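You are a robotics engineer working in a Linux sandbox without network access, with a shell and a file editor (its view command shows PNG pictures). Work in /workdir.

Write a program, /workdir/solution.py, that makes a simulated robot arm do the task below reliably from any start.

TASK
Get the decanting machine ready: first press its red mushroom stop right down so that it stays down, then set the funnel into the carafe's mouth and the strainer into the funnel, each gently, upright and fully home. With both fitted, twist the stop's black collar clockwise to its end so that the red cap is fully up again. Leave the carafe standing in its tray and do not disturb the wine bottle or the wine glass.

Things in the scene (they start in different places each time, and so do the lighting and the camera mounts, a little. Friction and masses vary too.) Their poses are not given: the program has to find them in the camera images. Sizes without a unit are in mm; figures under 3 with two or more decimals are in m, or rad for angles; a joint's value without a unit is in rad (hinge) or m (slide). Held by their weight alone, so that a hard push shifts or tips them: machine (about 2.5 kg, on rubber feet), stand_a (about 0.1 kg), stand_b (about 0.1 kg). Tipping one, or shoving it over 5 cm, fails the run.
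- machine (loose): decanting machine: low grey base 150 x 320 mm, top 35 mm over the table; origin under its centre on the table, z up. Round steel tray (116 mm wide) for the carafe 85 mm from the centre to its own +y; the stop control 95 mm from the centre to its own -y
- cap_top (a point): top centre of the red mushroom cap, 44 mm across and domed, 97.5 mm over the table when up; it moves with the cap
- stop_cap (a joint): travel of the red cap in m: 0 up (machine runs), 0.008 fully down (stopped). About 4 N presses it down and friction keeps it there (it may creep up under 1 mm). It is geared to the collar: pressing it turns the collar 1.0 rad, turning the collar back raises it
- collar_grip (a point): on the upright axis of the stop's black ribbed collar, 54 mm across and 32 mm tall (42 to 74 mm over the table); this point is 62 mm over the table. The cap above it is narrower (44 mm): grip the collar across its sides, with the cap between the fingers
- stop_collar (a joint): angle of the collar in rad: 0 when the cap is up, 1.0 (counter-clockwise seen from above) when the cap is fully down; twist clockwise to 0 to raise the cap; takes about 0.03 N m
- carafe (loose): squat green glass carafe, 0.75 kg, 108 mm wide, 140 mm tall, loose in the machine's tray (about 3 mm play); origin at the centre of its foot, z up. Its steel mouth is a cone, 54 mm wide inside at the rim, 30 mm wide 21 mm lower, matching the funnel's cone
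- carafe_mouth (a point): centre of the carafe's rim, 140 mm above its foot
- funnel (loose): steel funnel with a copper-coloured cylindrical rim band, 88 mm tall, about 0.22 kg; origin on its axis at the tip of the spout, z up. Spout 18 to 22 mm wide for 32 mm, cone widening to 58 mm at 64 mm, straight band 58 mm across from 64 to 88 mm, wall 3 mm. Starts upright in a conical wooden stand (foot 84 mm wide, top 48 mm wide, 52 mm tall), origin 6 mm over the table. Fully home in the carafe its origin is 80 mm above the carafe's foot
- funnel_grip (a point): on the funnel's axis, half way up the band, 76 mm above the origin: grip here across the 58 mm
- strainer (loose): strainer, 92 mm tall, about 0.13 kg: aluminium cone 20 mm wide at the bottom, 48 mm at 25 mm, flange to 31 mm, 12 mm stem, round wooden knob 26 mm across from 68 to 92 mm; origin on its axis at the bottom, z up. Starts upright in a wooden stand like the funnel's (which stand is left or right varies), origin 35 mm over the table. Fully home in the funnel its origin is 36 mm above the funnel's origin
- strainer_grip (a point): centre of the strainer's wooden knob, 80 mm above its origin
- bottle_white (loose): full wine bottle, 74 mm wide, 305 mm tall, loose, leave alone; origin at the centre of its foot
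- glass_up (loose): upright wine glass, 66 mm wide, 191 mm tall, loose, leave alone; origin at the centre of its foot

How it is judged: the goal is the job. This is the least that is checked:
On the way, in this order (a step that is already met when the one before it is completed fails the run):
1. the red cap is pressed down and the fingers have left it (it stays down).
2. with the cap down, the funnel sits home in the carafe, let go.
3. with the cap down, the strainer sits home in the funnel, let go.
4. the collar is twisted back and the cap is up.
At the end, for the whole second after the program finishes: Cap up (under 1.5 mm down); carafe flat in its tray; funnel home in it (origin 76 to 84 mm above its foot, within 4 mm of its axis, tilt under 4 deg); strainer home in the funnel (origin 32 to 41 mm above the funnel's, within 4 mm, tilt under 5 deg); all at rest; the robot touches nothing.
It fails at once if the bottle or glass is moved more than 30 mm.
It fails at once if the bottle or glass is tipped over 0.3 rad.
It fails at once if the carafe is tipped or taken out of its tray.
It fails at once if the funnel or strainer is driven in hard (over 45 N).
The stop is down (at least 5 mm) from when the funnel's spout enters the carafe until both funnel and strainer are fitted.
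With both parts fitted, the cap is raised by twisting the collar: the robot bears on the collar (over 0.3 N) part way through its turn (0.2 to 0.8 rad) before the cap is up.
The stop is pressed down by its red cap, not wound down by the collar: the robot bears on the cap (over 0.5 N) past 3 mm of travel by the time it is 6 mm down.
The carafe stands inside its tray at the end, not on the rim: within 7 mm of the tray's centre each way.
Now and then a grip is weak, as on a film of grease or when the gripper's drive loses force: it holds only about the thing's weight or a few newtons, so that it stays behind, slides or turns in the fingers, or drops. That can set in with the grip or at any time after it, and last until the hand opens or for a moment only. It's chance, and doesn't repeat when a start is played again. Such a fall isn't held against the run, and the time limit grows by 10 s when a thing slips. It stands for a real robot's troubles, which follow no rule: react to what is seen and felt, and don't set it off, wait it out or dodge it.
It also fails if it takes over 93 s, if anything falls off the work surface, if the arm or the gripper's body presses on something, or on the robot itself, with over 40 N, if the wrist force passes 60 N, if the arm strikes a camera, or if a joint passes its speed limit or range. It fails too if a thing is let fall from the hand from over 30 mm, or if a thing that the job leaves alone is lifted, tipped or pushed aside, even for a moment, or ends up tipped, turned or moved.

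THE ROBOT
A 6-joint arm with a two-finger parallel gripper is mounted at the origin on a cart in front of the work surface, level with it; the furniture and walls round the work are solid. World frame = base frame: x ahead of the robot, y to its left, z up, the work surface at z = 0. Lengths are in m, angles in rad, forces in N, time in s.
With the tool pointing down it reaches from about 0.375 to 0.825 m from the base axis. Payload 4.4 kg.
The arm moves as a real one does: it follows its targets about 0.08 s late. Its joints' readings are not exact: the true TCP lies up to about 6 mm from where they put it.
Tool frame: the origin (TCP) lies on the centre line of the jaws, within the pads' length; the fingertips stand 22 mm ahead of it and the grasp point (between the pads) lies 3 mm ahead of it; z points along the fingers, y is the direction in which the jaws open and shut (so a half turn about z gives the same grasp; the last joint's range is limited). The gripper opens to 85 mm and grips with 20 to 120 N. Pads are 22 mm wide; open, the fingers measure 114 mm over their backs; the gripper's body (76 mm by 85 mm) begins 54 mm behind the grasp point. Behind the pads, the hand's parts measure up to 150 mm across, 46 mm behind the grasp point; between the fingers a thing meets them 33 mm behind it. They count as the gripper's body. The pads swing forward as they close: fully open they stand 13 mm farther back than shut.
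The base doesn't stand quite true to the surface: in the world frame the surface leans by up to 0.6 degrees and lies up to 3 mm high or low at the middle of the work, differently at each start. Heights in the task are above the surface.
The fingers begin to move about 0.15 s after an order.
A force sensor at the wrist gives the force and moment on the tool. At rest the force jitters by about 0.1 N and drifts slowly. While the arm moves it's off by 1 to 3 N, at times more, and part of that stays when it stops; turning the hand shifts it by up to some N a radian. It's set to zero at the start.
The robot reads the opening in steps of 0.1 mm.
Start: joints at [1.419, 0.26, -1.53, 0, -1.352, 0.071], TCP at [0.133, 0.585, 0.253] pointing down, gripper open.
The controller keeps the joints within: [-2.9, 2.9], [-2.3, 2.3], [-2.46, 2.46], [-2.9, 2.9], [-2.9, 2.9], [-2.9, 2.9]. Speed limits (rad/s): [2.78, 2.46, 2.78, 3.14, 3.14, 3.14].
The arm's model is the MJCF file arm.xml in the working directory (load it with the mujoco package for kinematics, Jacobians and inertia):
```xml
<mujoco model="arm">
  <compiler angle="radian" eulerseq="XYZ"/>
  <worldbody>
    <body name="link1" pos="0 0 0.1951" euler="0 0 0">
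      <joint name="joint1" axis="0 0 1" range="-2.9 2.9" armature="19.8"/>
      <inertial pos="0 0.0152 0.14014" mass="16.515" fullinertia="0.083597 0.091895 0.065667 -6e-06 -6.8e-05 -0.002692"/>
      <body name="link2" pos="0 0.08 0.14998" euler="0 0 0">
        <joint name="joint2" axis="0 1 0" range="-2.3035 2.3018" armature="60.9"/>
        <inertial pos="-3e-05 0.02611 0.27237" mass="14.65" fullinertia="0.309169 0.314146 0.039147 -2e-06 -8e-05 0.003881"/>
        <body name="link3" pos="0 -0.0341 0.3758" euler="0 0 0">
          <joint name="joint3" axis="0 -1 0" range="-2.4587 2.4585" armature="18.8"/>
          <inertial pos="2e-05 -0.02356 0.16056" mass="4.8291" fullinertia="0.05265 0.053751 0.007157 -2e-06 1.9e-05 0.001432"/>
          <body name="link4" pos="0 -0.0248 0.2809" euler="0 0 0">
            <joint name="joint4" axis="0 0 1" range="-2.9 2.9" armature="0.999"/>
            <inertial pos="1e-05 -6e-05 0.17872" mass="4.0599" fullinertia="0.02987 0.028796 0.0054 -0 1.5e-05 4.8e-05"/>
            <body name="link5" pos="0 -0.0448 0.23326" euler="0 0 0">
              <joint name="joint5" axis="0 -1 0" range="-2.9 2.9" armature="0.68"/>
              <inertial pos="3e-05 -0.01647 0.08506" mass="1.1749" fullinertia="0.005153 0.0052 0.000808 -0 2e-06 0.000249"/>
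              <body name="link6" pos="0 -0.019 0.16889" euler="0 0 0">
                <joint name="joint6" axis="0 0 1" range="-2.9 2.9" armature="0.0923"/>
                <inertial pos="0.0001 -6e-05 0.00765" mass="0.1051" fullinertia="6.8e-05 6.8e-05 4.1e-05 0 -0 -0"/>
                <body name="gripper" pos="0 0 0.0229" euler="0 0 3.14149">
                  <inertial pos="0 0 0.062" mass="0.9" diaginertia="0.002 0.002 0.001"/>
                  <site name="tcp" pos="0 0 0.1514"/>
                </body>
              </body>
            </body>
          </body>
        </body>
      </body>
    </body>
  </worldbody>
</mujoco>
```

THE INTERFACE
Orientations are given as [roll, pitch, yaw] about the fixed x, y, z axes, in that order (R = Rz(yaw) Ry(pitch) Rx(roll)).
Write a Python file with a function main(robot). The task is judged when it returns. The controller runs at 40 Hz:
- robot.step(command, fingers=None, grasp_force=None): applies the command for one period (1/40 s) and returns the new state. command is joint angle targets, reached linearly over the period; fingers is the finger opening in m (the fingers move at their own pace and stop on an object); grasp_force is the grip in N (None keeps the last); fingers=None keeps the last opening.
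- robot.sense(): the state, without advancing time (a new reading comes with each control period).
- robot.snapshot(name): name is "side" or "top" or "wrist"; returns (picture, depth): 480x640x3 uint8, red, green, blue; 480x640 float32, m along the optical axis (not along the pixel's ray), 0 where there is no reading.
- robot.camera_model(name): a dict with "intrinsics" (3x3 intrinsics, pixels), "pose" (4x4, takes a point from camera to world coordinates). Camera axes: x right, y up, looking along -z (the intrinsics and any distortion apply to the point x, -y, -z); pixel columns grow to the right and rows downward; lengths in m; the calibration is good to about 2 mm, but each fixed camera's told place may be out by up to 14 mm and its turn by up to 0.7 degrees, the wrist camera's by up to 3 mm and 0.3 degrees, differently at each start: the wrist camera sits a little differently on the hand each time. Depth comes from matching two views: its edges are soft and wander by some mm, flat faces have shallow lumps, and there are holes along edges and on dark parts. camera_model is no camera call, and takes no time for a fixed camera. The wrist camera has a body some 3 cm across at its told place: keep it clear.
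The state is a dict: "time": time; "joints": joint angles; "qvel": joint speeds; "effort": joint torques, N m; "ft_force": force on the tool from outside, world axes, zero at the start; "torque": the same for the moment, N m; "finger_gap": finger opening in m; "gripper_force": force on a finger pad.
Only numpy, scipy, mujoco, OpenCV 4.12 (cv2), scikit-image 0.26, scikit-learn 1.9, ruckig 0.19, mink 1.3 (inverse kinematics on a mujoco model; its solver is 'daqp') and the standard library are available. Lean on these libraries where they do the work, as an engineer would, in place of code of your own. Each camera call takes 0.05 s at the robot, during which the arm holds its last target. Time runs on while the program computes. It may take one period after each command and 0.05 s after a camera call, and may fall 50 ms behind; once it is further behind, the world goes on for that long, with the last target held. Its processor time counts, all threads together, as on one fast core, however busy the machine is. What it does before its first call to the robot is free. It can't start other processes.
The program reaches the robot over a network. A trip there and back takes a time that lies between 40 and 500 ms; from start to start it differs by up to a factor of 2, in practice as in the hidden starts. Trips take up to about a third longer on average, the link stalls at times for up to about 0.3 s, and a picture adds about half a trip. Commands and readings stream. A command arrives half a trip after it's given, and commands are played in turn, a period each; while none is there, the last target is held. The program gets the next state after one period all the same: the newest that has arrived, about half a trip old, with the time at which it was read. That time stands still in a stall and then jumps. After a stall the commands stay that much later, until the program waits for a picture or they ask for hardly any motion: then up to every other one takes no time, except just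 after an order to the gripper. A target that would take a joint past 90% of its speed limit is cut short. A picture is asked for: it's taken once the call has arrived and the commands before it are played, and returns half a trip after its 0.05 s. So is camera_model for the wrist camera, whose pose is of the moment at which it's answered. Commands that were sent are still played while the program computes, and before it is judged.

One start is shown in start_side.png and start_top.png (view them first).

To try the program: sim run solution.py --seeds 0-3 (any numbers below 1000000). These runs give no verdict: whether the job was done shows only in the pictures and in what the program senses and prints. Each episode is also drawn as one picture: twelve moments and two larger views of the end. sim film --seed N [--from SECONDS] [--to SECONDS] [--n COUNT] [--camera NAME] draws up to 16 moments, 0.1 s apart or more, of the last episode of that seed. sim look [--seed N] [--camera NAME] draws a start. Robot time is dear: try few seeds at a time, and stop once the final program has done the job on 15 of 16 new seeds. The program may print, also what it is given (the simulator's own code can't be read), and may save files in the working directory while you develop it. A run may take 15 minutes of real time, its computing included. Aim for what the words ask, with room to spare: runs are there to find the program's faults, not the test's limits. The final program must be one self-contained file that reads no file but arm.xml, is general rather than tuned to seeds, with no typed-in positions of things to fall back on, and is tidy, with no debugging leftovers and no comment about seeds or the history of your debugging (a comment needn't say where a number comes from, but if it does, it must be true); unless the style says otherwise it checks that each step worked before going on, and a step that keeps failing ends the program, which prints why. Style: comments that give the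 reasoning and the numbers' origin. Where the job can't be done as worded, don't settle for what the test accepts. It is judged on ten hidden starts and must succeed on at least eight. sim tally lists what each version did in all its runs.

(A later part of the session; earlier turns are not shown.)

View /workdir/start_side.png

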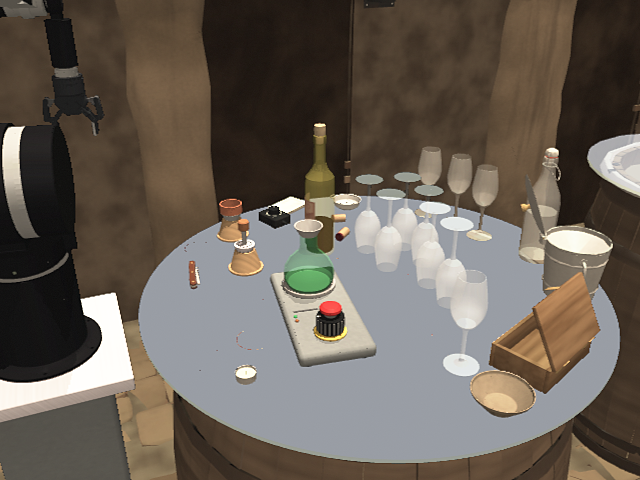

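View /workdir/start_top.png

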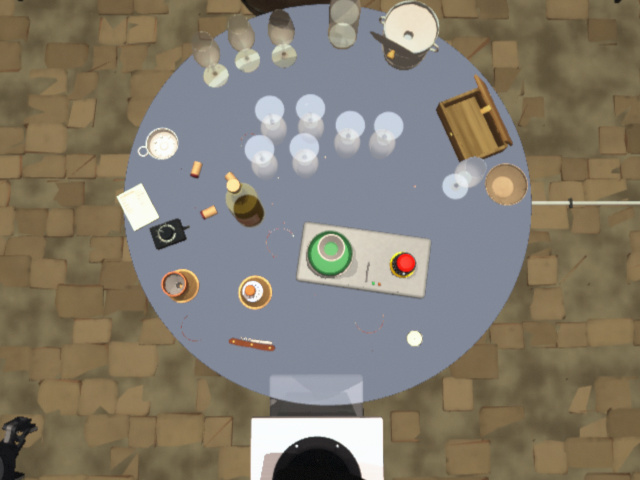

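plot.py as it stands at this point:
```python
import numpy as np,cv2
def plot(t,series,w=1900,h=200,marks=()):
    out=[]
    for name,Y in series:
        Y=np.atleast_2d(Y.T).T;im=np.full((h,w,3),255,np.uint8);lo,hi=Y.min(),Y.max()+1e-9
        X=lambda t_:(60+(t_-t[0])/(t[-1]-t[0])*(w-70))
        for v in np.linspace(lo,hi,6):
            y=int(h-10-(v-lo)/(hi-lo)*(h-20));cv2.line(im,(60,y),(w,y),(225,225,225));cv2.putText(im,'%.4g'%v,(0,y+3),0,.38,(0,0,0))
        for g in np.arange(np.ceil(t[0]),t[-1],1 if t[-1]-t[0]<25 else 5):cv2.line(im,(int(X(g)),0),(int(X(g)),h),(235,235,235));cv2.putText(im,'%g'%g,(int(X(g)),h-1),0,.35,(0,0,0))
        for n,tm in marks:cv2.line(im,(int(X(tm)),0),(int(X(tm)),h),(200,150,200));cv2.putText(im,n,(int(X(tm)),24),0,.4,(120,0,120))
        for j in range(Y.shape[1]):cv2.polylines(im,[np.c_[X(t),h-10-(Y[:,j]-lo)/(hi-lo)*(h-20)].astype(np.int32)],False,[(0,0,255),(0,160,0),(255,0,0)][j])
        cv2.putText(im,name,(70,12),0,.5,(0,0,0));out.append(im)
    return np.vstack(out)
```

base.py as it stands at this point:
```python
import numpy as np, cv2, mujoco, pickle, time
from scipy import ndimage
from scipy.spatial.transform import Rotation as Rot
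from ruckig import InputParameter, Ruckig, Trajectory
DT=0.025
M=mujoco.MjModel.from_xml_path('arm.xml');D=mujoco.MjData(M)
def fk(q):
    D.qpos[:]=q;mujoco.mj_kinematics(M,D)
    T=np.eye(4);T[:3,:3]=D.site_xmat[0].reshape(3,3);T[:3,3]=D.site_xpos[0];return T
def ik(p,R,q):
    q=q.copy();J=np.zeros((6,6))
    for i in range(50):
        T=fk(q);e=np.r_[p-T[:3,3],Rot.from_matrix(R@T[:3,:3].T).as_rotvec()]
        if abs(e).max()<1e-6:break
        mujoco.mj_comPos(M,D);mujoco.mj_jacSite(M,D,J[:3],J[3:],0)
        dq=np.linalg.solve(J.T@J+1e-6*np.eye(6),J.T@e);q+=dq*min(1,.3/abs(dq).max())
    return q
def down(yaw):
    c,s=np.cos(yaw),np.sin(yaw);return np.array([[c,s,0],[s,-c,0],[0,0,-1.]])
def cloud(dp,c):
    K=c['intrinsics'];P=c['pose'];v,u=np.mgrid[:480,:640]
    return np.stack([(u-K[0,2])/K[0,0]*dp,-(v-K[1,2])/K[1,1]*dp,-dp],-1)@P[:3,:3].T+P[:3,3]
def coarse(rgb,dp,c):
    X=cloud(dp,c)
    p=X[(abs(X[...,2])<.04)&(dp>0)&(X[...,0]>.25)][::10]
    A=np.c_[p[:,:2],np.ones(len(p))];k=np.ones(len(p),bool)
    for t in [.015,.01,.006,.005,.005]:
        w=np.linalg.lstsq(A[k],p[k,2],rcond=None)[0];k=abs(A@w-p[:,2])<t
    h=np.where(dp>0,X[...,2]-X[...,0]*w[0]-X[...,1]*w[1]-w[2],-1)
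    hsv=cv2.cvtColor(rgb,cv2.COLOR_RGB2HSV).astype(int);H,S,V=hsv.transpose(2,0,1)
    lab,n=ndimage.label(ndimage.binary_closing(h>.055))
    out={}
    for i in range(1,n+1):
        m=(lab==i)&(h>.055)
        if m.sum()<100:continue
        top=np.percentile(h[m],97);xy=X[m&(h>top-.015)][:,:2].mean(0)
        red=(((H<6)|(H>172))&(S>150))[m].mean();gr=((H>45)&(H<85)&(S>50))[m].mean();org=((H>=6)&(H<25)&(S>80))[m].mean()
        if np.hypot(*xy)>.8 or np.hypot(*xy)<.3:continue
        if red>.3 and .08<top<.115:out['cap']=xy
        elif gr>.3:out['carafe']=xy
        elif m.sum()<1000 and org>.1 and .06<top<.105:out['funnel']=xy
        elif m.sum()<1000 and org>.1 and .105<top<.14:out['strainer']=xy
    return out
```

```bash
cd /workdir; cat > solution.py <<'E'
"""Get the decanting machine ready: press the stop, fit funnel and strainer, release the stop.

The top camera gives a rough map (its mount may be out by some 30 mm at the table). Whatever the
hand touches is measured again from close by with the wrist camera, so that the errors of the
joint readings mostly cancel. All the things handled are turned shapes, and are found by fitting
their outlines to the depth picture. The last millimetres of each contact are made by feel, and
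each step is checked by eye. A part that slips is gripped anew, wherever it has come to lie.

Units are m, rad, N and s. Sizes are the task's, unless a comment says that they were measured.
A hand pose is [x, y, z, yaw, roll, tilt]; with all angles 0 the fingers point down and the wrist
camera is on the +x side.
"""
from dataclasses import dataclass

import cv2
import mink
import mujoco
import numpy as np
from ruckig import InputParameter, Ruckig, Synchronization, Trajectory
from scipy import ndimage
from scipy.optimize import least_squares
from scipy.spatial.transform import Rotation

MM = 1e-3
DT = 1 / 40
UP = np.array([0.0, 0.0, 1.0])
RISE = np.array([0.0, 0.0, 1.0, 0.0, 0.0, 0.0])  # upward, as a change of pose
TURN = np.array([0.0, 0.0, 0.0, 1.0, 0.0, 0.0])  # counter-clockwise, as a change of pose
ATTEMPTS = 4                                     # for each step; more would not fit in the time


class Failure(Exception):
    """A step cannot be done; the message says why."""


# ---------------------------------------------------------------------------------- the things

def outline(*corners):
    """Half a section, as (radius, height) in mm, with the material on the left of the line."""
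    return np.array(corners, float) * MM


@dataclass(frozen=True, eq=False)
class Part:
    """A part to be fitted. Its seat is the thing that it goes into."""
    name: str
    outline: np.ndarray
    weight: float
    width: float     # across the grip
    grip: float      # height of the grip over the origin
    setback: float   # the TCP stays this far short of the grip
    in_stand: float  # height of the origin over the table at the start
    home: float      # height of the origin over the seat's origin when fitted
    sink: float      # depth of the origin under the seat's rim when fitted

    @property
    def height(self):
        return self.outline[:, 1].max()


# The setbacks keep the fingertips 6 to 7 mm over the seat's rim when the part is home.
FUNNEL = Part(
    "funnel", outline((9, 0), (11, 32), (29, 64), (29, 88), (26, 88), (26, 64), (8, 32), (6, 0)),
    weight=2.2, width=58 * MM, grip=77 * MM, setback=6.5 * MM,
    in_stand=6 * MM, home=80 * MM, sink=60 * MM)
STRAINER = Part(  # the rounding of the knob was measured with the wrist camera
    "strainer", outline((0, 0), (10, 0), (24, 25), (24, 31), (6, 31), (6, 68), (11, 68), (13, 72),
                        (13, 88), (10.5, 92), (0, 92)),
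    weight=1.3, width=26 * MM, grip=80 * MM, setback=1 * MM,
    in_stand=35 * MM, home=36 * MM, sink=52 * MM)

STAND_HEIGHT = 52 * MM
CARAFE_FOOT = 39 * MM  # over the table, in its tray; measured
CARAFE_HEIGHT = 140 * MM
CARAFE_MOUTH = outline((30, 137), (30, 140), (27, 140), (15, 119), (15, 100))
CAP_TOP = 97.5 * MM
CAP_TRAVEL = 8 * MM
COLLAR_WIDTH = 54 * MM
COLLAR_TURN = 1.0


def stop_outline(travel):
    """Collar and cap, from the table up. The shape of the dome was measured."""
    drop = travel / MM
    return outline((27, 42), (27, 74), (20, 74), (21, 92 - drop), (15, 96 - drop), (0, 97.5 - drop))


@dataclass
class Place:
    """Where a turned shape is. The turn about its own axis does not matter."""
    origin: np.ndarray
    axis: np.ndarray

    def at(self, height):
        return self.origin + height * self.axis

    def moved(self, frame):
        return Place(transform(frame, self.origin), frame[:3, :3] @ self.axis)


# ------------------------------------------------------------------------------------ geometry

def transform(frame, points):
    return points @ frame[:3, :3].T + frame[:3, 3]


def unit(vector):
    return vector / np.linalg.norm(vector)


def angle_between(a, b):
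    return np.arccos(np.clip(a @ b, -1, 1))


def bearing(vector):
    return np.arctan2(vector[1], vector[0])


def off_axis(points, centre):
    """Horizontal distance of points from a centre."""
    return np.linalg.norm(points[..., :2] - centre[:2], axis=-1)


def hand_pose(position, yaw, roll=0.0, tilt=0.0):
    """The last joint is mid-range when the yaw equals the arm's bearing: wrap the yaw round that."""
    ahead = bearing(position)
    return np.r_[position, ahead + (yaw - ahead + np.pi) % (2 * np.pi) - np.pi, roll, tilt]


def hand_frame(pose):
    frame = np.eye(4)
    frame[:3, :3] = Rotation.from_euler("ZXY", pose[3:]).as_matrix() * [1, -1, -1]
    frame[:3, 3] = pose[:3]
    return frame


def backed_off(pose, distance):
    """The pose drawn back along the fingers."""
    return pose - np.r_[distance * hand_frame(pose)[:3, 2], 0, 0, 0]


def upright_pose(held, origin, yaw):
    """The hand pose that stands a part (held: its place in the tool frame) upright at origin."""
    x, y, z = held.axis * [1, -1, -1]
    pose = hand_pose(origin, yaw, np.arctan2(y, np.hypot(x, z)), -np.arctan2(x, z))
    pose[:3] -= hand_frame(pose)[:3, :3] @ held.origin
    return pose


FINGERTIPS = 22 * MM  # ahead of the TCP, when shut
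OPEN = 85 * MM


def hand_distance(points, gap):
    """Distance of points, in the tool frame, from boxes that enclose the hand and the wrist."""
    jaw = gap / MM / 2
    tips = 22 - 13 * (gap / OPEN) ** 3  # the pads swing back 13 mm, mostly near full opening
    boxes = np.array([  # lower and upper corners; the first five are mirrored in y
        [(-11, jaw, -20), (11, jaw + 14.5, tips)],      # fingers
        [(-20, jaw, -43), (20, jaw + 26, tips - 37)],   # their links
        [(-20, 0, -95), (20, jaw + 32.5, -30)],         # knuckles and palm
        [(-38, 0, -175), (38, 43, -51)],                # body
        [(-55, 0, -343), (55, 55, -175)],               # last link but one, as big as it looks
        [(38, -5, -140), (86, 36, -100)],               # camera, at its told place, and bracket
    ]) * MM
    mirrored = np.c_[points[:, 0], abs(points[:, 1]), points[:, 2]]
    distances = [np.linalg.norm(p - np.clip(p, low, high), axis=1)
                 for p, (low, high) in zip([mirrored] * 5 + [points], boxes)]
    return np.min(distances, axis=0)


def surface_distance(points, eye, shape, place):
    """Signed distance of points from a turned shape.

    Only faces turned towards the eye count; else the two sides of a thin wall get mixed up.
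    """
    start, along = shape[:-1], np.diff(shape, axis=0)
    length = np.linalg.norm(along, axis=1)
    normal = along[:, ::-1] * [1, -1] / length[:, None]
    height = (points - place.origin) @ place.axis
    outward = points - place.origin - height[:, None] * place.axis
    radius = np.linalg.norm(outward, axis=1) + 1e-9
    sight = eye - points
    hidden = np.c_[(sight * outward).sum(1) / radius, sight @ place.axis] @ normal.T < -0.01
    offset = np.c_[radius, height][:, None] - start
    offset -= np.clip((offset * along).sum(2) / length ** 2, 0, 1)[..., None] * along
    distance = np.linalg.norm(offset, axis=2) + 20 * MM * hidden
    each, face = np.arange(len(points)), distance.argmin(1)
    return distance[each, face] * np.sign((offset[each, face] * normal[face]).sum(1))


def surface_points(shape, place):
    """Points spread over a turned shape."""
    section = np.linspace(shape[:-1], shape[1:], 4).reshape(-1, 2)
    turn = np.linspace(0, 2 * np.pi, 16, endpoint=False)
    ring = np.c_[np.cos(turn), np.sin(turn)] @ across(place.axis)
    return (place.at(section[:, 1:])[:, None] + section[:, :1, None] * ring).reshape(-1, 3)


def across(axis):
    """Two unit vectors square to an axis and to each other."""
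    return np.linalg.svd(axis[None])[2][1:]


def thinned(points, count):
    return points[::len(points) // count + 1]


# -------------------------------------------------------------------------------------- vision

class View:
    """One picture, as points in the world, with the plane of the table as seen in it."""

    def __init__(self, picture, depth, intrinsics, camera, stride=1):
        self.intrinsics, self.camera, self.eye = intrinsics, camera, camera[:3, 3]
        self.depth = depth
        rows, columns = np.mgrid[:depth.shape[0]:stride, :depth.shape[1]:stride]
        ranges = depth[::stride, ::stride]
        rays = np.stack([(columns - intrinsics[0, 2]) / intrinsics[0, 0],
                         (intrinsics[1, 2] - rows) / intrinsics[1, 1], -np.ones(rows.shape)], -1)
        self.cloud = transform(camera, rays * ranges[..., None])
        self.valid = ranges > 0
        self.pixel_size = stride / intrinsics[0, 0]  # at a range of 1 m

        # The hue bands (OpenCV's 0 to 180) were read from the cameras' pictures.
        hue, saturation, _ = cv2.split(cv2.cvtColor(picture[::stride, ::stride], cv2.COLOR_RGB2HSV))
        self.red = ((hue < 6) | (hue > 172)) & (saturation > 150)
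        self.green = (hue > 45) & (hue < 85) & (saturation > 50)
        self.orange = (hue >= 6) & (hue < 25) & (saturation > 80)

        self.plane = self.fit_table()
        self.heights = np.where(self.valid, self.height(self.cloud), -1.0)
        self.points = self.cloud[self.valid]

    def fit_table(self):
        """z = plane @ (x, y, 1), from the points near z = 0, leaving out ever more of the rest."""
        near = thinned(self.cloud[self.valid & (abs(self.cloud[..., 2]) < 28 * MM)], 3000)
        if len(near) < 200:
            return np.zeros(3)
        terms, plane = np.c_[near[:, :2], np.ones(len(near))], np.r_[0, 0, np.median(near[:, 2])]
        for share in (90, 80, 70, 70):
            misfit = abs(terms @ plane - near[:, 2])
            keep = misfit <= np.percentile(misfit, share)
            plane = np.linalg.lstsq(terms[keep], near[keep, 2], rcond=None)[0]
        return plane

    def height(self, points):
        """Height over the table. Within one picture this repeats to about 0.2 mm (measured)."""
        return points[..., 2] - points[..., :2] @ self.plane[:2] - self.plane[2]

    def over_table(self, xy, height):
        return np.r_[xy[:2], xy[:2] @ self.plane[:2] + self.plane[2] + height]

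    @property
    def up(self):
        return unit(np.r_[-self.plane[:2], 1])

    def drop_clutter(self, hand, gap):
        """Leave out the hand itself, and the smeared points on either side of a step in depth."""
        ranges = self.cloud @ -self.camera[:3, 2]
        step = (ndimage.maximum_filter(np.where(self.valid, ranges, -9), 3)
                - ndimage.minimum_filter(np.where(self.valid, ranges, 9), 3))
        points = self.cloud[self.valid & (step < 12 * MM)]
        in_tool = transform(np.linalg.inv(hand), points)
        own = in_tool[:, 2] < FINGERTIPS + 4 * MM
        own[own] = hand_distance(in_tool[own], gap) < 3 * MM
        self.points = points[~own]

    def near(self, shape, place, distance):
        """The points within a distance of a shape's surface."""
        low, high = shape[:, 1].min(), shape[:, 1].max()
        reach = np.hypot(shape[:, 0].max(), (high - low) / 2) + distance
        points = self.points[np.linalg.norm(self.points - place.at((low + high) / 2), axis=1) < reach]
        return points[abs(surface_distance(points, self.eye, shape, place)) < distance]

    def fit(self, points, shape, start, noise, tilts=True):
        """Move a shape from start onto the points; those much farther off than noise hardly pull."""
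        pivot, sideways = shape[:, 1].mean(), across(start.axis)

        def place(x):  # tilts are scaled to the shift that they cause 40 mm from the pivot
            axis = unit(start.axis + x[3:] @ sideways / 40) if tilts else start.axis
            return Place(start.at(pivot) + x[:3] * MM - pivot * axis, axis)

        if len(points) < 30:
            return start
        return place(least_squares(
            lambda x: surface_distance(points, self.eye, shape, place(x)) / MM,
            np.zeros(5 if tilts else 3), loss="soft_l1" if noise > 2 * MM else "cauchy",
            f_scale=noise / MM, x_scale=3.0, ftol=1e-3, max_nfev=30).x)

    def refine(self, shape, place, tilts=True):
        """Close in on a place that is right to within some 8 mm."""
        for distance, noise, count in ((10 * MM, 2 * MM, 500), (3 * MM, 0.7 * MM, 1500)):
            place = self.fit(thinned(self.near(shape, place, distance), count), shape, place, noise, tilts)
        return place

    def evidence(self, shape, place):
        """Area of the shape that is seen to be there, in m2, less for any that is seen through."""
        seen = self.near(shape, place, 1.5 * MM)
        area = ((np.linalg.norm(seen - self.eye, axis=1) * self.pixel_size) ** 2).sum()
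        local = transform(np.linalg.inv(self.camera), surface_points(shape, place)) * [1, -1, -1]
        pixels = (local / local[:, 2:]) @ self.intrinsics.T
        measured = ndimage.map_coordinates(self.depth, pixels[:, 1::-1].T, order=0)
        return area * (1 - 4 * np.mean(measured > local[:, 2] + 6 * MM))

    def best(self, shape, places):
        """The place with the most evidence, or None if that is under 5 cm2: a knob's top alone."""
        scores = [self.evidence(shape, place) for place in places]
        return places[np.argmax(scores)] if max(scores) > 5e-4 else None

    def upright(self, shape, xy, height, tilts=False):
        """Find a shape that stands within some 30 mm of xy, its origin at a height over the table."""
        top = height + shape[:, 1].max()
        crown = self.points[(abs(self.height(self.points) - top) < 8 * MM)
                            & (off_axis(self.points, xy) < 65 * MM)]
        if len(crown) < 30:
            return None
        place = self.refine(shape, Place(self.over_table(crown.mean(0), height), self.up), False)
        return self.best(shape, [self.refine(shape, place) if tilts else place])

    def tumbled(self, shape, points):
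        """Find a shape, lying any way round, that the points are on."""
        turns = np.linspace(0, 2 * np.pi, 8, endpoint=False)
        axes = [UP, -UP] + [unit(np.array([np.cos(a), np.sin(a), 0.2])) for a in turns]
        centre, points = points.mean(0) - 10 * MM * UP, thinned(points, 250)
        places = [self.fit(points, shape, Place(centre - shape[:, 1].mean() * axis, axis), 3 * MM)
                  for axis in axes]
        places.sort(key=lambda place: abs(surface_distance(points, self.eye, shape, place)).mean())
        return self.best(shape, [self.refine(shape, place) for place in places[:3]])


class Room:
    """The top camera's map: roughly where the things are, and how high everything stands."""
    CELL = 8 * MM
    REACH = 1.0  # the map covers x and y up to this far from the base

    def __init__(self, robot, tcp):
        self.robot = robot
        self.first = view = self.picture()
        # The arm is in the picture too, over the line from its base to the TCP.
        share = np.clip(view.cloud[..., :2] @ tcp[:2] / (tcp[:2] @ tcp[:2]), 0, 1)
        clear = np.linalg.norm(view.cloud[..., :2] - share[..., None] * tcp[:2], axis=-1) > 0.2
        clear &= abs(view.cloud[..., :2]).max(-1) < self.REACH - self.CELL
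        heights = np.where(clear, cv2.medianBlur(view.heights.astype(np.float32), 3), -1)
        self.rough = self.recognise(view, heights)
        self.errors = {}
        self.shift = np.zeros(2)  # from the top camera's idea of x and y to the hand's

        side = round(2 * self.REACH / self.CELL)
        self.grid = np.zeros((side, side))
        raised = view.valid & (heights > 8 * MM)
        np.maximum.at(self.grid, self.cells(view.cloud[raised]), heights[raised])
        self.centres = (np.dstack(np.mgrid[:side, :side]) + 0.5) * self.CELL - self.REACH
        # Thin rims are blurred away at this range, so put in the known heights.
        self.stamp(self.rough["carafe"], 32 * MM, CARAFE_FOOT + CARAFE_HEIGHT)
        self.stamp(self.rough["funnel"], 32 * MM, FUNNEL.in_stand + FUNNEL.height)

    def picture(self):
        picture, depth = self.robot.snapshot("top")
        model = self.robot.camera_model("top")
        return View(picture, depth, model["intrinsics"], model["pose"])

    @staticmethod
    def recognise(view, heights):
        """Tell the blobs that stand higher than the machine's base apart by height and colour."""
        kinds = {  # range of the top, colour, widest it can be. The funnel's top reads 18 mm low.
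            "stop": (0.080, 0.115, view.red, 0.09),
            "carafe": (0.150, 0.200, view.green, 0.16),
            "funnel": (0.060, 0.105, view.orange, 0.09),
            "strainer": (0.105, 0.145, view.orange, 0.09)}
        found = {name: [] for name in kinds}
        tall = heights > 55 * MM
        labels, _ = ndimage.label(ndimage.binary_closing(tall))
        for label, box in enumerate(ndimage.find_objects(labels), 1):
            blob = (labels[box] == label) & tall[box]
            if blob.sum() < 80:
                continue
            points, height = view.cloud[box][blob], heights[box][blob]
            top = np.percentile(height, 97)
            xy = points[height > top - 15 * MM, :2].mean(0)
            width = 2 * np.percentile(off_axis(points, xy), 90)
            for name, (low, high, colour, widest) in kinds.items():
                share = colour[box][blob].mean()
                if low < top < high and width < widest and share > 0.1 and 0.35 < np.hypot(*xy) < 0.85:
                    found[name].append((share, xy))
        for name, blobs in found.items():
            if not blobs:
                raise Failure(f"the top camera shows no {name} within reach")
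        rough = {"stop": max(found.pop("stop"), key=lambda blob: blob[0])[1]}
        for name, blobs in found.items():  # in shadow the red cap can pass for orange
            others = [blob for blob in blobs if off_axis(blob[1], rough["stop"]) > 50 * MM] or blobs
            rough[name] = max(others, key=lambda blob: blob[0])[1]
        return rough

    def where(self, name):
        return self.rough[name] + self.shift

    def register(self, name, position):
        """Move the map to agree with what the wrist camera has measured."""
        self.errors[name] = position[:2] - self.rough[name]
        self.shift = np.mean(list(self.errors.values()), axis=0)

    def cells(self, points):
        index = ((points[:, :2] - self.shift + self.REACH) / self.CELL).astype(int)
        return tuple(np.clip(index, 0, len(self.grid) - 1).T)

    def stamp(self, position, radius, height):
        self.grid[off_axis(self.centres + self.shift, position) < radius] = height

    def obstacles(self):
        """Columns of points, since the map does not show what is under a thing's top."""
        raised = self.grid > 0
        xy, top = self.centres[raised] + self.shift, self.grid[raised]
        return np.vstack([np.c_[xy, top - down][top > down] for down in np.arange(0, 0.35, 20 * MM)])

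    def strangers(self, view):
        """The points of a wrist view that stand above everything in the map."""
        known = ndimage.maximum_filter(self.grid, 3)[self.cells(view.points)]
        return view.points[view.height(view.points) > known + 6 * MM]

    def changes(self):
        """Where the top camera now sees something that was not there at first, biggest first."""
        view = self.picture()
        risen = view.heights > ndimage.maximum_filter(self.first.heights, 3).clip(0) + 10 * MM
        arm = ndimage.binary_dilation(view.heights > 0.2, iterations=5)
        labels, count = ndimage.label(ndimage.binary_opening(risen & ~arm, iterations=2))
        blobs = sorted((view.cloud[labels == n] for n in range(1, count + 1)), key=len, reverse=True)
        return [blob[:, :2].mean(0) + self.shift for blob in blobs if len(blob) > 40]


# ----------------------------------------------------------------------------------------- arm

class Arm:
    """Straight moves, moves by feel, the gripper and the wrist camera."""
    # Speed and acceleration. The arm overshoots by some mm after a hard stop (measured), so it
    # brakes softly near things; and softly too with a part, which a weak grip only just holds.
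    FREE, LADEN, CLOSE = (0.45, 0.9), (0.3, 0.5), (0.08, 0.25)
    SPEED_LIMITS = np.array([2.78, 2.46, 2.78, 3.14, 3.14, 3.14])

    def __init__(self, robot):
        self.robot = robot
        self.model = mujoco.MjModel.from_xml_path("arm.xml")
        self.kinematics = mink.Configuration(self.model)
        self.task = mink.FrameTask("tcp", "site", position_cost=1.0, orientation_cost=0.3)
        self.limits = [mink.ConfigurationLimit(self.model, min_distance_from_limits=0.06)]
        self.state = robot.sense()
        self.fresh = True
        self.joints = self.state["joints"].copy()
        hand = self.frame()
        self.pose = hand_pose(hand[:3, 3], bearing(hand[:3, 0]))
        self.opening, self.grip_force = OPEN, 20.0

        camera = robot.camera_model("wrist")
        self.intrinsics = camera["intrinsics"]
        self.mount = np.linalg.inv(hand) @ camera["pose"]
        # Feeling speeds allow 0.7 mm of travel, some 10 N against a hard stop (measured), in the
        # time that it takes to react: a trip over the link, just timed, and the arm's lag.
        self.delay = robot.sense()["time"] - self.state["time"] + 0.1
        self.creep = 0.7 * MM / min(self.delay, 0.6)

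    def frame(self, joints=None):
        """The tool frame at the given joint angles, or else at those last read."""
        self.kinematics.update(self.state["joints"] if joints is None else joints)
        return self.kinematics.get_transform_frame_to_world("tcp", "site").as_matrix()

    def solve(self, pose, joints):
        """Joint angles for a pose, starting from nearby ones; None if there are none."""
        self.kinematics.update(joints)
        self.task.set_target(mink.SE3.from_matrix(hand_frame(pose)))
        for _ in range(12):
            if abs(self.task.compute_error(self.kinematics)).max() < 1e-5:
                return self.kinematics.q.copy()
            change = mink.solve_ik(self.kinematics, [self.task], 1.0, "daqp", 1e-8, limits=self.limits)
            self.kinematics.integrate_inplace(change, 1.0)
        return None

    def rehearse(self, poses):
        """Joint angles at every sixth pose of a path; None if out of reach or too fast for a joint."""
        course = [self.joints]
        for pose in [*poses[5::6], poses[-1]]:
            joints = self.solve(pose, course[-1])
            if joints is None or (abs(joints - course[-1]) > 0.7 * self.SPEED_LIMITS * 6 * DT).any():
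                return None
            course.append(joints)
        return course

    def forearm(self, joints):
        """Points along the forearm, from the wrist joint half way to the elbow."""
        self.kinematics.update(joints)
        return np.linspace(*(self.kinematics.data.body(name).xpos for name in ("link5", "link4")), 3)

    def step(self, pose=None):
        """One period: go to a pose, or hold the last."""
        if pose is not None:
            joints = self.solve(pose, self.joints)
            if joints is None:
                raise Failure(f"the arm cannot reach {np.round(pose, 3)}")
            self.pose, self.joints = pose, joints
        before = self.state["time"]
        self.state = self.robot.step(self.joints, self.opening, self.grip_force)
        self.fresh = self.state["time"] > before  # not so while the link stalls

    def path(self, waypoints, pace):
        """A pose for each period, along straight legs. Each leg starts 0.3 s before the last
        has ended, which rounds the corner by about 5 mm."""
        legs, start, clock = [], self.pose, 0.0
        for goal in waypoints:
            if abs(goal - start).max() > 1e-5:
                limits, leg = InputParameter(6), Trajectory(6)
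                limits.current_position, limits.target_position = [0.0] * 6, list(goal - start)
                limits.max_velocity = [pace[0]] * 3 + [1.3] * 3
                limits.max_acceleration = [pace[1]] * 3 + [3.5] * 3
                limits.max_jerk = [6 * pace[1]] * 3 + [20.0] * 3
                limits.synchronization = Synchronization.Phase
                Ruckig(6).calculate(limits, leg)
                clock = max(clock - min(0.3, leg.duration / 2), 0.0)
                legs.append((clock, leg))
                start, clock = goal, clock + leg.duration
        times = np.arange(1, clock / DT + 2) * DT
        poses = np.tile(self.pose, (len(times), 1))
        for begin, leg in legs:
            poses += [leg.at_time(t)[0] for t in np.clip(times - begin, 0, leg.duration)]
        return poses

    def follow(self, poses, until=None):
        """Run along a path. If until() comes true, brake along it and return False."""
        for index, pose in enumerate(poses):
            if until and until():
                ahead = poses[index:index + 3]
                for later in np.linspace(self.pose, ahead[-1], 2)[1:] if len(ahead) else ():
                    for share in (0.3, 0.55, 0.75, 0.9, 1.0):
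                        self.step(ahead[0] + share * (later - ahead[0]))
                return False
            self.step(pose)
        return True

    def move(self, *waypoints, pace=CLOSE, until=None):
        return self.follow(self.path(waypoints, pace), until)

    def settle(self, tolerance=5 * MM):
        """Wait until the arm is still and near its target. Joint friction can hold it 2 to 3 mm
        off for about a second (measured), which matters for gripping but not for looking."""
        still = 0
        for period in range(60):
            self.step()
            error = np.linalg.norm(self.frame()[:3, 3] - self.pose[:3])
            still = still + 1 if self.fresh and abs(self.state["qvel"]).max() < 0.015 else 0
            if still >= 2 and error < tolerance and period * DT >= self.delay:
                return

    def look(self):
        self.settle()
        picture, depth = self.robot.snapshot("wrist")
        self.state = self.robot.sense()
        view = View(picture, depth, self.intrinsics, self.frame() @ self.mount, stride=2)
        view.drop_clutter(self.frame(), self.state["finger_gap"])
        return view

    def tare(self):
        """Read the wrist force at rest; returns a function that gives its change since."""
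        readings = []
        for _ in range(4):
            self.step()
            readings.append(self.state["ft_force"])
        zero = np.mean(readings, axis=0)
        return lambda: self.state["ft_force"] - zero

    def feel_down(self, expected, lowest, until):
        """Sink until until() is true (returns True) or to lowest, slowest near the expected z."""
        while not until():
            if self.pose[2] <= lowest:
                return False
            speed = self.creep * np.interp(self.pose[2] - expected, [3 * MM, 7 * MM], [1, 3.5])
            self.step(self.pose - speed * DT * RISE if self.fresh else None)
        return True

    def ease_fingers(self, opening):
        """At 40 mm/s: at their own pace, near four times that, the fingers knock what they meet."""
        for value in np.linspace(self.opening, opening, int(abs(opening - self.opening) / MM) + 2)[1:]:
            self.opening = value
            self.step()

    def grip(self, width, force):
        """Close on something of a known width; returns whether the fingers have it firmly."""
        self.grip_force = force
        self.opening = min(self.opening, width + 8 * MM)
        self.ease_fingers(width - 10 * MM)
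        for _ in range(int((self.delay + 0.6) / DT)):
            self.step()
            if self.state["gripper_force"] > 0.8 * force:
                return abs(self.state["finger_gap"] - width) < 5 * MM
        return False

    def release(self, width, opening):
        self.opening = width - 3 * MM
        self.ease_fingers(width + 5 * MM)
        self.opening = opening
        for _ in range(60):
            self.step()
            if self.state["finger_gap"] > min(opening - MM, width + 8 * MM):
                return
        raise Failure("the fingers do not open")


# ----------------------------------------------------------------------------------------- job

class Job:
    LOOK = 55 * MM   # TCP over a thing's top: it shows whole, ahead of the fingers
    SPARE = 20 * MM  # opening beyond a thing's width, on the way to it and from it

    def __init__(self, robot):
        self.arm = Arm(robot)
        self.room = Room(robot, self.arm.pose[:3])
        self.park = self.arm.pose.copy()
        self.stop = None     # foot of the stop's axis
        self.cap_up = None   # height of the cap over the table, as seen at the start
        self.seat = None     # origin of the thing that the next part goes into
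        self.seat_height = None

    def say(self, text):
        print(f"{self.arm.state['time']:5.1f} s  {text}")

    # Getting about

    @staticmethod
    def clearance(poses, gap, obstacles, load=None):
        """Least distance, up to 60 mm, of the hand and its load (points in the tool frame)."""
        least = 60 * MM
        for pose in poses:
            frame = hand_frame(pose)
            points = obstacles[off_axis(obstacles, backed_off(pose, 0.12))
                               < 0.16 + 0.2 * abs(np.sin(pose[5]))]
            points = points[points[:, 2] > pose[2] - 0.17]
            if len(points):
                points = transform(np.linalg.inv(frame), points)
                least = min(least, hand_distance(points, gap).min())
                if load is not None:
                    least = min(least, KDTree(load).query(points, distance_upper_bound=least)[0].min())
        return least

    def route(self, goal, load=None):
        """The lowest path up, over and down to a pose that keeps 20 mm from all; or None."""
        arm, obstacles = self.arm, self.room.obstacles()
        gap = max(arm.opening, arm.state["finger_gap"])
        for z in max(arm.pose[2], goal[2]) + np.arange(0, 0.25, 0.025):
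            corners = [np.r_[pose[:2], z, pose[3:]] for pose in (arm.pose, goal)]
            # Travelling with the fingers down keeps the wrist away from its singular pose.
            upright = [np.r_[pose[:4], 0, 0] if abs(pose[5]) > 0.2 else pose for pose in corners]
            corners = [corners[0], *upright, corners[1]]
            checks = np.vstack([np.linspace(a, b, int(abs((b - a) / [1, 1, 1, 8, 8, 5]).max() / 0.03) + 2)
                                for a, b in zip(corners, corners[1:]) if (a != b).any()] or [corners[0]])
            if all(self.clearance([pose], gap, obstacles, load) > 20 * MM for pose in checks):
                poses = arm.path([*corners, goal], arm.FREE if load is None else arm.LADEN)
                course = arm.rehearse(poses)
                if course is None:
                    return None
                # The wrist joint's housing reaches about 0.1 m from the forearm's axis.
                links = np.vstack([arm.forearm(joints) for joints in course])
                high = obstacles[obstacles[:, 2] > links[:, 2].min() - 0.12]
                return poses if (KDTree(links).query(high)[0] > 0.12).all() else None
        return None

    def go_to_best(self, options, what, load=None, until=None):
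        """Of (merit, pose) options, go to the first of the highest merit that has a route."""
        for merit, pose in sorted(options, key=lambda option: -option[0]):
            poses = self.route(pose, load) if merit > 0 else None
            if poses is not None:
                return self.arm.follow(poses, until)
        raise Failure(f"there is no clear way to {what}")

    def around(self, centre):
        """The obstacles, without the thing at centre, which the hand is meant to come near."""
        obstacles = self.room.obstacles()
        return obstacles[off_axis(obstacles, centre) > 62 * MM]

    def hover(self, xy, top, what, work=None, sweep=0.0):
        """Go to look down on a thing, turned so that the open hand has room there, and has room
        too down at the TCP height work and when turned clockwise by sweep."""
        obstacles, options = self.around(xy), []
        for turn in (0, 0.5, -0.5, 1.0, -1.0, 1.5, -1.5):
            pose = hand_pose(np.r_[xy[:2], top + self.LOOK], bearing(xy) + sweep / 2 + turn)
            low = np.r_[pose[:2], work or pose[2], pose[3:]]
            checks = [pose, *np.linspace(low, low - sweep * TURN, 1 + int(sweep / 0.4))]
            options.append((min(self.clearance(checks, OPEN, obstacles), 40 * MM), pose))
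        self.arm.opening = OPEN
        self.go_to_best(options, what)

    # The stop

    def see_stop(self, travel):
        """Look at the stop, expected at a travel: the foot of its axis, and the cap's height."""
        view = self.arm.look()
        red = view.cloud[view.red & (abs(view.heights - CAP_TOP) < 20 * MM)]
        red = red[off_axis(red, self.arm.pose) < 70 * MM]
        if len(red) < 100:
            raise Failure("the wrist camera does not see the red cap")
        crown = red[off_axis(red, red.mean(0)) < 8 * MM]
        height = np.median(view.height(crown))
        shape = stop_outline(np.clip(CAP_TOP - height, 0, CAP_TRAVEL))
        place = view.refine(shape, Place(view.over_table(red.mean(0), 0), view.up), tilts=False)
        height = np.median(view.height(red[off_axis(red, place.at(CAP_TOP)) < 8 * MM]))
        return place.at(CAP_TOP) - CAP_TOP * UP, height

    def measure_stop(self):
        """Look again from over the stop; returns how far the cap is down."""
        self.stop, height = self.see_stop(0)
        return self.cap_up - height

    def calibrate(self):
        """Find the stop, and the camera's true place across the hand (told only to 3 mm).

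        An error in that place turns with the hand, so two looks a quarter turn apart show it.
        """
        arm, sweep = self.arm, 1.6
        self.hover(self.room.where("stop"), CAP_TOP, "the stop", sweep=sweep)
        (first, height), before = self.see_stop(0), arm.frame()[:2, :2]
        arm.move(arm.pose - sweep * TURN)
        (second, again), after = self.see_stop(0), arm.frame()[:2, :2]
        error = np.linalg.solve(before - after, (first - second)[:2])
        if np.linalg.norm(error) > 8 * MM:
            raise Failure("two looks at the stop disagree by more than the camera's mount explains")
        arm.mount[:2, 3] -= error
        self.stop, self.cap_up = second - np.r_[after @ error, 0], (height + again) / 2
        self.room.register("stop", self.stop)

    def press_stop(self):
        """Press the cap with the shut fingertips until it is felt to bottom out."""
        arm = self.arm
        for attempt in range(ATTEMPTS):
            force = 11 + 3 * attempt  # well over the 4 N that moves the cap
            bottom = self.stop[2] + CAP_TOP - CAP_TRAVEL + FINGERTIPS
            above = np.r_[self.stop[:2], self.stop[2] + CAP_TOP + self.LOOK, arm.pose[3:]]
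            arm.opening, arm.grip_force = 0.0, 40.0
            arm.move(above, np.r_[above[:2], bottom + CAP_TRAVEL + 9 * MM, above[3:]])
            arm.settle(2 * MM)
            push = arm.tare()
            felt = arm.feel_down(bottom, bottom - 7 * MM, lambda: push()[2] > force)
            error = arm.frame()[2, 3] - bottom
            arm.move(above, until=self.open_above(bottom + 20 * MM))
            travel = self.measure_stop()
            if felt and travel > CAP_TRAVEL - 1.2 * MM:  # it may creep up by under 1 mm
                # The touch also shows how far the camera sits from its told place along the fingers.
                arm.mount[2, 3] -= error
                self.stop[2] += error
                return self.say(f"stop pressed: the cap is {travel / MM:.1f} mm down")
            self.say(f"the cap is only {travel / MM:.1f} mm down, or its end was not felt")
        raise Failure("the cap does not go down and stay down")

    def open_above(self, z):
        """A watcher for a move that never stops it, but opens the hand fully above a height."""
        def watch():
            if self.arm.pose[2] > z:
                self.arm.opening = OPEN
        return watch

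    def release_stop(self):
        """Twist the collar clockwise to its end."""
        arm = self.arm
        # With the TCP 76 mm up, the pads cover the collar's upper 16 mm, and the palm (30 mm
        # behind the TCP) is 8 mm clear of the raised cap.
        work = 76 * MM
        self.hover(self.stop, self.stop[2] + CAP_TOP, "the stop", work, sweep=COLLAR_TURN + 0.2)
        above, travel = arm.pose, self.measure_stop()
        for _ in range(ATTEMPTS):
            if not self.reach(np.r_[self.stop + work * UP, above[3:]], COLLAR_WIDTH):
                self.say("the fingers met something on the way to the collar")
            else:
                push = arm.tare()
                # The least force is ample: 0.03 N m is about 1 N at the collar's radius.
                arm.grip(COLLAR_WIDTH, 20.0)
                self.twist(COLLAR_TURN * travel / CAP_TRAVEL, push)
                arm.release(COLLAR_WIDTH, OPEN)
            arm.move(np.r_[arm.pose[:2], above[2], arm.pose[3:]], pace=arm.LADEN)
            travel = self.measure_stop()
            if travel < 0.5 * MM:
                return self.say(f"stop released: the cap is {max(travel, 0) / MM:.1f} mm down")
            self.say(f"the cap is still {travel / MM:.1f} mm down")
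            arm.move(above)
        raise Failure("the cap does not come up when the collar is twisted")

    def twist(self, expected, push):
        """Turn clockwise until the end is felt, or 0.2 rad past where it is expected.

        Hand and collar never share an axis exactly, and 1 mm makes some 20 N (measured), nearly
        enough to drag the machine. So the hand gives way to the force, at a rate that takes out
        about half of it in one reaction time.
        """
        arm, start = self.arm, self.arm.pose[3]
        give = 0.5 / (20 / MM) / arm.delay
        while (turned := start - arm.pose[3]) < expected + 0.2:
            if turned > 0.1 and abs(arm.state["torque"][2]) > 0.2:  # it turns with 0.03 N m
                return
            speed = np.interp(turned, [0, 0.1, expected - 0.2, expected - 0.05], [0.2, 0.55, 0.55, 0.18])
            change = np.r_[np.clip(give * push(), -3 * MM, 3 * MM), -speed, 0, 0]
            arm.step(arm.pose + change * DT if arm.fresh else None)

    # The parts

    def find_carafe(self):
        xy = self.room.where("carafe")
        top = self.stop[2] + CARAFE_FOOT + CARAFE_HEIGHT
        self.hover(xy, top, "the carafe")
        view = self.arm.look()
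        place = view.upright(CARAFE_MOUTH, xy, CARAFE_FOOT)
        if place is None:
            raise Failure("the wrist camera does not see the carafe's mouth")
        self.seat = place.at(CARAFE_HEIGHT) - CARAFE_HEIGHT * UP
        self.seat_height = view.height(self.seat)
        self.room.register("carafe", self.seat)
        self.room.stamp(self.seat, 32 * MM, CARAFE_FOOT + CARAFE_HEIGHT)

    def inspect(self, part, xy, height):
        """Look for a part near xy: upright, its origin at a height over the table, or failing
        that any way round. Returns its place (or None) and the view."""
        level = self.stop[2] + height
        self.hover(xy, level + part.height, f"the {part.name}", work=level + part.grip)
        view = self.arm.look()
        place = view.upright(part.outline, xy, height, tilts=True)
        if place is None or angle_between(place.axis, view.up) > 0.1:
            loose = self.room.strangers(view)
            loose = loose[off_axis(loose, xy) < 0.15]
            if len(loose) > 100:
                # Keep to the densest lump: what else has moved may be in the picture too.
                counts = KDTree(loose).query_ball_point(thinned(loose, 200), 30 * MM, return_length=True)
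                lump = loose[np.linalg.norm(loose - thinned(loose, 200)[counts.argmax()], axis=1) < 85 * MM]
                places = [p for p in (place, view.tumbled(part.outline, lump)) if p]
                place = view.best(part.outline, places) if places else None
        return place, view

    def search(self, part, stand):
        """Find a part that has fallen out of the wrist camera's sight."""
        for lookout in (hand_pose(self.stop + 0.28 * UP, bearing(self.stop)), self.park):
            self.go_to_best([(1, lookout)], "a place that leaves the table in view")
            self.arm.settle()
            for xy in [xy for xy in self.room.changes() if np.hypot(*xy) < 0.8][:2]:
                place, view = self.inspect(part, xy, self.headroom(xy))
                if place:
                    return place, view
        place, view = self.inspect(part, stand, part.in_stand)
        if place is None:
            raise Failure(f"the {part.name} fell and is nowhere to be seen within reach")
        return place, view

    def headroom(self, xy):
        """Height of the highest thing in the map near xy, on which a part might have landed."""
        obstacles = self.room.obstacles()
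        return obstacles[off_axis(obstacles, xy) < 70 * MM, 2].max(initial=STAND_HEIGHT) - 30 * MM

    def reach(self, pose, width):
        """Bring the fingers round a thing; returns False, backed off, if they meet anything."""
        arm = self.arm
        arm.opening = width + self.SPARE
        push, before = arm.tare(), backed_off(pose, 45 * MM)
        # Moving upsets the force reading by up to 3 N, so twice that is taken as a touch.
        if arm.move(before, pose, until=lambda: np.linalg.norm(push()) > 6):
            arm.settle(0.8 * MM)
            return True
        arm.move(before)
        return False

    def plan_grip(self, part, place, view):
        """The pose in which to grip a part; the hand is brought to where it can go straight there."""
        lean, point = angle_between(place.axis, UP), place.at(part.grip)
        if lean < 0.12:  # the pads will set it straight
            return hand_pose(point + part.setback * UP, self.arm.pose[3])
        # It has fallen. Grip it with the jaws level, leaning the hand towards its top as far as
        # there is room for: the hand must lean by the rest, 80 degrees at most, to set it upright.
        close = view.points[off_axis(view.points, point) < 0.12]
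        close = thinned(close[abs(surface_distance(close, view.eye, part.outline, place)) > 5 * MM], 6000)
        far, grips = self.around(point), []
        far = far[off_axis(far, point) > 0.09]
        for tilt in np.arange(min(lean, 0.85), max(lean - 1.4, 0) - 1e-6, -0.14):
            for flip in (1, 0):
                for setback in part.setback + np.array([0, 4, 8] if part is STRAINER else [0]) * MM:
                    pose = backed_off(hand_pose(point, bearing(place.axis) + flip * np.pi,
                                                tilt=-tilt if flip else tilt), setback)
                    way = [backed_off(pose, distance) for distance in (0, 20 * MM, 45 * MM, 70 * MM)]
                    gap = part.width + self.SPARE
                    room = min(self.clearance(way, gap, close), self.clearance(way, gap, far) - 8 * MM)
                    if room > 3 * MM:
                        grips.append(pose)
                        break
        for pose in grips:
            poses = self.route(backed_off(pose, 70 * MM))
            if poses is not None and self.arm.rehearse(np.vstack([poses, np.linspace(poses[-1], pose, 12)])):
                self.arm.follow(poses)
                self.arm.settle()
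                return pose
        raise Failure(f"the {part.name} lies where, or in a way that, the hand cannot grip it")

    def see_held(self, part, held):
        """The part's place in the tool frame, where it was last at held; None if it is gone."""
        view, hand = self.arm.look(), self.arm.frame()
        last = held.moved(hand)
        starts = [last]
        if view.evidence(part.outline, last) < 8e-4:  # it may have slid, or swung round to hang
            hanging = Place(last.at(part.grip) - part.grip * UP, UP)
            starts += [Place(p.origin - slide * UP, p.axis) for p in (last, hanging)
                       for slide in (8 * MM, 18 * MM)]
        place = view.best(part.outline, [view.refine(part.outline, start) for start in starts])
        return place and place.moved(np.linalg.inv(hand))

    def lost(self, part):
        return self.arm.state["finger_gap"] < part.width - 6 * MM

    def let_go(self, part):
        self.arm.release(part.width, min(part.width + self.SPARE, OPEN))
        self.arm.move(backed_off(self.arm.pose + 25 * MM * RISE, 25 * MM), pace=self.arm.LADEN)

    def pick(self, part, place, view):
        """Grip a part and raise it a little; returns its place in the tool frame if it came along."""
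        arm = self.arm
        if not self.reach(self.plan_grip(part, place, view), part.width):
            return self.say(f"the fingers met something on the way to the {part.name}")
        # 30 N holds over ten times the weight, yet lets the part slide rather than be driven in.
        if not arm.grip(part.width, 30.0):
            self.let_go(part)
            return self.say(f"the fingers got no firm grip on the {part.name}")
        gripped = place.moved(np.linalg.inv(arm.frame()))
        arm.move(arm.pose + 12 * MM * RISE)
        held = None if self.lost(part) else self.see_held(part, gripped)
        if held:
            raised = held.moved(arm.frame()).at(part.grip)[2] - place.at(part.grip)[2]
            slid = np.linalg.norm(held.at(part.grip) - gripped.at(part.grip))
            if slid < 5 * MM and arm.state["gripper_force"] > 15:
                return held
            push, down = arm.tare(), arm.pose[2] - max(raised, 0)
            arm.feel_down(down, down, lambda: push()[2] > part.weight + 1.5)
        self.let_go(part)
        return self.say(f"the {part.name} did not come up with the fingers")

    def carry(self, part, held):
        """Take a part to over its seat; returns its place in the tool frame, or None if it fell."""
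        arm, home = self.arm, self.seat + part.home * UP
        # 35 mm over the rim: a part leaves the pads before it has slid down that far.
        over, obstacles, options = home + (part.sink + 35 * MM) * UP, self.around(home), []
        for turn in (0, 1, -1, 2, -2, 3, -3, 4, -4, 5, -5):
            poses = [upright_pose(held, origin, bearing(home) + turn / 2) for origin in (over, home)]
            options.append((min(self.clearance(poses, OPEN, obstacles), 40 * MM), poses[0]))
        self.go_to_best(options, f"the {part.name}'s seat", surface_points(part.outline, held),
                        until=lambda: self.lost(part))
        return None if self.lost(part) else self.see_held(part, held)

    def set_in(self, part, held):
        """Lower a part into its seat until that bears it. Returns with the fingers still shut."""
        arm, home = self.arm, self.seat + part.home * UP
        goal = upright_pose(held, home, arm.pose[3])
        push = arm.tare()

        def borne():
            return push()[2] > part.weight + 1.0 or self.lost(part)

        # Slow for the last 20 mm, in case the part has slid since it was last seen.
        arm.move(goal + (part.sink + 25 * MM) * RISE, goal + 20 * MM * RISE,
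                 until=lambda: push()[2] > part.weight + 4 or self.lost(part))
        for _ in range(8):
            arm.feel_down(goal[2], goal[2] - 3 * MM, borne)
            side, high = push() * [1, 1, 0], arm.frame()[2, 3] - goal[2]
            arm.step(arm.pose + 0.5 * MM * RISE)  # take back the travel of the reaction time
            if self.lost(part) or high < 2.5 * MM:
                return
            # It touches early: either it has slid in the fingers, or it is on the cone's wall,
            # whose push then points to the middle.
            held = self.see_held(part, held)
            if held is None:
                return
            high = held.moved(arm.frame()).origin[2] - home[2]
            if high < 3 * MM:
                return
            goal[2] = arm.pose[2] - high
            arm.move(arm.pose + np.r_[side / max(np.linalg.norm(side), 1.0) * MM, 0, 0, 0])
        if high > 12 * MM:  # any nearer, the cones will guide it home when it is let go
            raise Failure(f"the {part.name} jams {high / MM:.0f} mm short of home")

    def fit_part(self, part):
        arm, stand = self.arm, self.room.where(part.name)
        home_height = self.seat_height + part.home
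        self.room.stamp(stand, 40 * MM, STAND_HEIGHT)  # the map is of what stays put
        place, view = self.inspect(part, stand, part.in_stand)
        if place is None:
            raise Failure(f"the wrist camera does not see the {part.name} in its stand")
        stand = place.origin
        self.room.register(part.name, stand)
        for _ in range(ATTEMPTS):
            xy, height = place.at(part.height / 2), view.height(place.origin)
            held = self.pick(part, place, view)
            if held:
                held = self.carry(part, held)
                if held:
                    self.set_in(part, held)
                    xy, height = self.seat, home_height
                else:
                    self.say(f"the {part.name} fell from the fingers")
                    xy, height = arm.pose[:2], self.headroom(arm.pose)
                self.let_go(part)
            place, view = self.inspect(part, xy, height)
            if place is None:
                place, view = self.search(part, stand)
            # Height and lean tell whether it is home: 2 mm high on these cones is 1 mm off centre.
            high, lean = view.height(place.origin) - home_height, angle_between(place.axis, view.up)
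            if off_axis(place.origin, self.seat) < 8 * MM and abs(high) < 2 * MM and lean < 0.045:
                self.seat, self.seat_height = place.at(part.height) - part.height * UP, view.height(place.origin)
                self.room.stamp(self.seat, 32 * MM, self.seat_height + part.height)
                return self.say(f"{part.name} home: {high / MM:+.1f} mm, leaning {np.degrees(lean):.1f} deg")
            self.say(f"the {part.name} is at {np.round(place.origin, 3)}, leaning {np.degrees(lean):.0f} deg")
        raise Failure(f"the {part.name} is not home after {ATTEMPTS} attempts")

    def run(self):
        self.calibrate()
        self.press_stop()
        self.find_carafe()
        self.fit_part(FUNNEL)
        self.fit_part(STRAINER)
        self.release_stop()


def main(robot):
    try:
        Job(robot).run()
    except Failure as failure:
        print(f"Stopped: {failure}.")
    else:
        print("The decanting machine is ready.")
E
python - <<'E'
s=open('/workdir/solution.py').read()
s=s.replace("from scipy.spatial.transform","from scipy.spatial import KDTree\nfrom scipy.spatial.transform")
s=s.replace("def see_stop(self, travel):\n        \"\"\"Look at the stop, expected at a travel: the foot","def see_stop(self):\n        \"\"\"Look at the stop: the foot").replace("see_stop(0)","see_stop()")
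s=s.replace("""                ahead = poses[index:index + 3]
                for later in np.linspace(self.pose, ahead[-1], 2)[1:] if len(ahead) else ():
                    for share in (0.3, 0.55, 0.75, 0.9, 1.0):
                        self.step(ahead[0] + share * (later - ahead[0]))
                return False
""","""                stride = pose - self.pose
                periods = int(np.linalg.norm(stride[:3]) / DT / 2.0 / DT)  # at 2 m/s2
                for share in np.linspace(1, 0, periods + 2)[1:-1]:
                    self.step(self.pose + share * stride)
                return False
""").replace("for index, pose in enumerate(poses):","for pose in poses:").replace("brake along it and","brake and")
open('/workdir/solution.py','w').write(s)
E
cat > wrap.py <<'E'

# ---- development wrapper: records everything the program is given
import pickle as _pk, time as _tm, traceback as _tb
_main = main
class _Rec:
    def __init__(s, r): s.r=r; s.log=[]; s.pics=[]; s.job=None; s.hook=None
    def step(s, q, f=None, g=None):
        if s.hook: f,g = s.hook(s,f,g)
        st = s.r.step(q, f, g); s.log.append((st['time'], np.array(q), f, st)); return st
    def sense(s): return s.r.sense()
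    def snapshot(s, n):
        p = s.r.snapshot(n); st=s.r.sense()
        s.pics.append(dict(n=n, rgb=p[0], d=p[1], st=st, mount=s.job.arm.mount.copy() if s.job else None, K=s.job.arm.intrinsics if s.job else None, cam=s.r.camera_model(n) if n!='wrist' else None)); return p
    def camera_model(s, n): return s.r.camera_model(n)
_marks=[]
def main(robot):
    rec=_Rec(robot); rec.hook=globals().get('HOOK')
    run=Job.run
    def run2(self): rec.job=self; run(self)
    Job.run=run2
    for cls,names in ((Job,'calibrate press_stop find_carafe inspect pick carry set_in let_go release_stop twist search reach'),(Arm,'grip')):
        for n in names.split():
            def w(f,n=n):
                def g(self,*a,**k):
                    _marks.append((n,robot.sense()['time'])); rec.phase=n; rec.args=a; return f(self,*a,**k)
                return g
            setattr(cls,n,w(getattr(cls,n)))
    try: _main(rec)
    except Exception: print(_tb.format_exc())
    f='data/r_%d.pkl'%int(_tm.time()*1000%1e9); print(f)
    _pk.dump(dict(log=rec.log,pics=rec.pics,marks=_marks),open(f,'wb'))
E
cat > tr.py <<'E'
import sys,pickle,numpy as np,cv2
from base import fk
from plot import plot
o=pickle.load(open(sys.argv[1],'rb'));L=o['log']
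if len(sys.argv)>2:L=[l for l in L if float(sys.argv[2])<l[0]<float(sys.argv[3])]
t=np.array([l[0] for l in L]);g=lambda k:np.array([l[3][k] for l in L])
P=np.array([fk(l[3]['joints'])[:3,3] for l in L]);C=np.array([fk(l[1])[:3,3] for l in L])
cv2.imwrite('v.png',plot(t,[('xy',P[:,:2]),('z',np.c_[C[:,2],P[:,2]]),('F',g('ft_force')),('Mz',g('torque')[:,2]),('gap',np.c_[[l[2] for l in L],g('finger_gap')]),('gf',g('gripper_force'))],h=210,marks=o['marks']))
E
cat solution.py wrap.py > dev.py; sim run dev.py --seeds 1
```

```text
seed 1: ran (54.45 s, 1.15 s of it while the program computed)
  peaks (forces smoothed over 0.04 s; joint_speed as a share of its limit): {'wrist_N': 21.21, 'joint_speed': 0.57}
  printed:
     10.6 s  stop pressed: the cap is 8.0 mm down
     27.2 s  funnel home: +0.5 mm, leaning 0.6 deg
     43.0 s  strainer home: +0.5 mm, leaning 0.8 deg
     52.8 s  stop released: the cap is 0.0 mm down
    The decanting machine is ready.
    data/r_219772172.pkl
seed 1 drawn, picture: /workdir/pics/film_13_1.png
1 run
```

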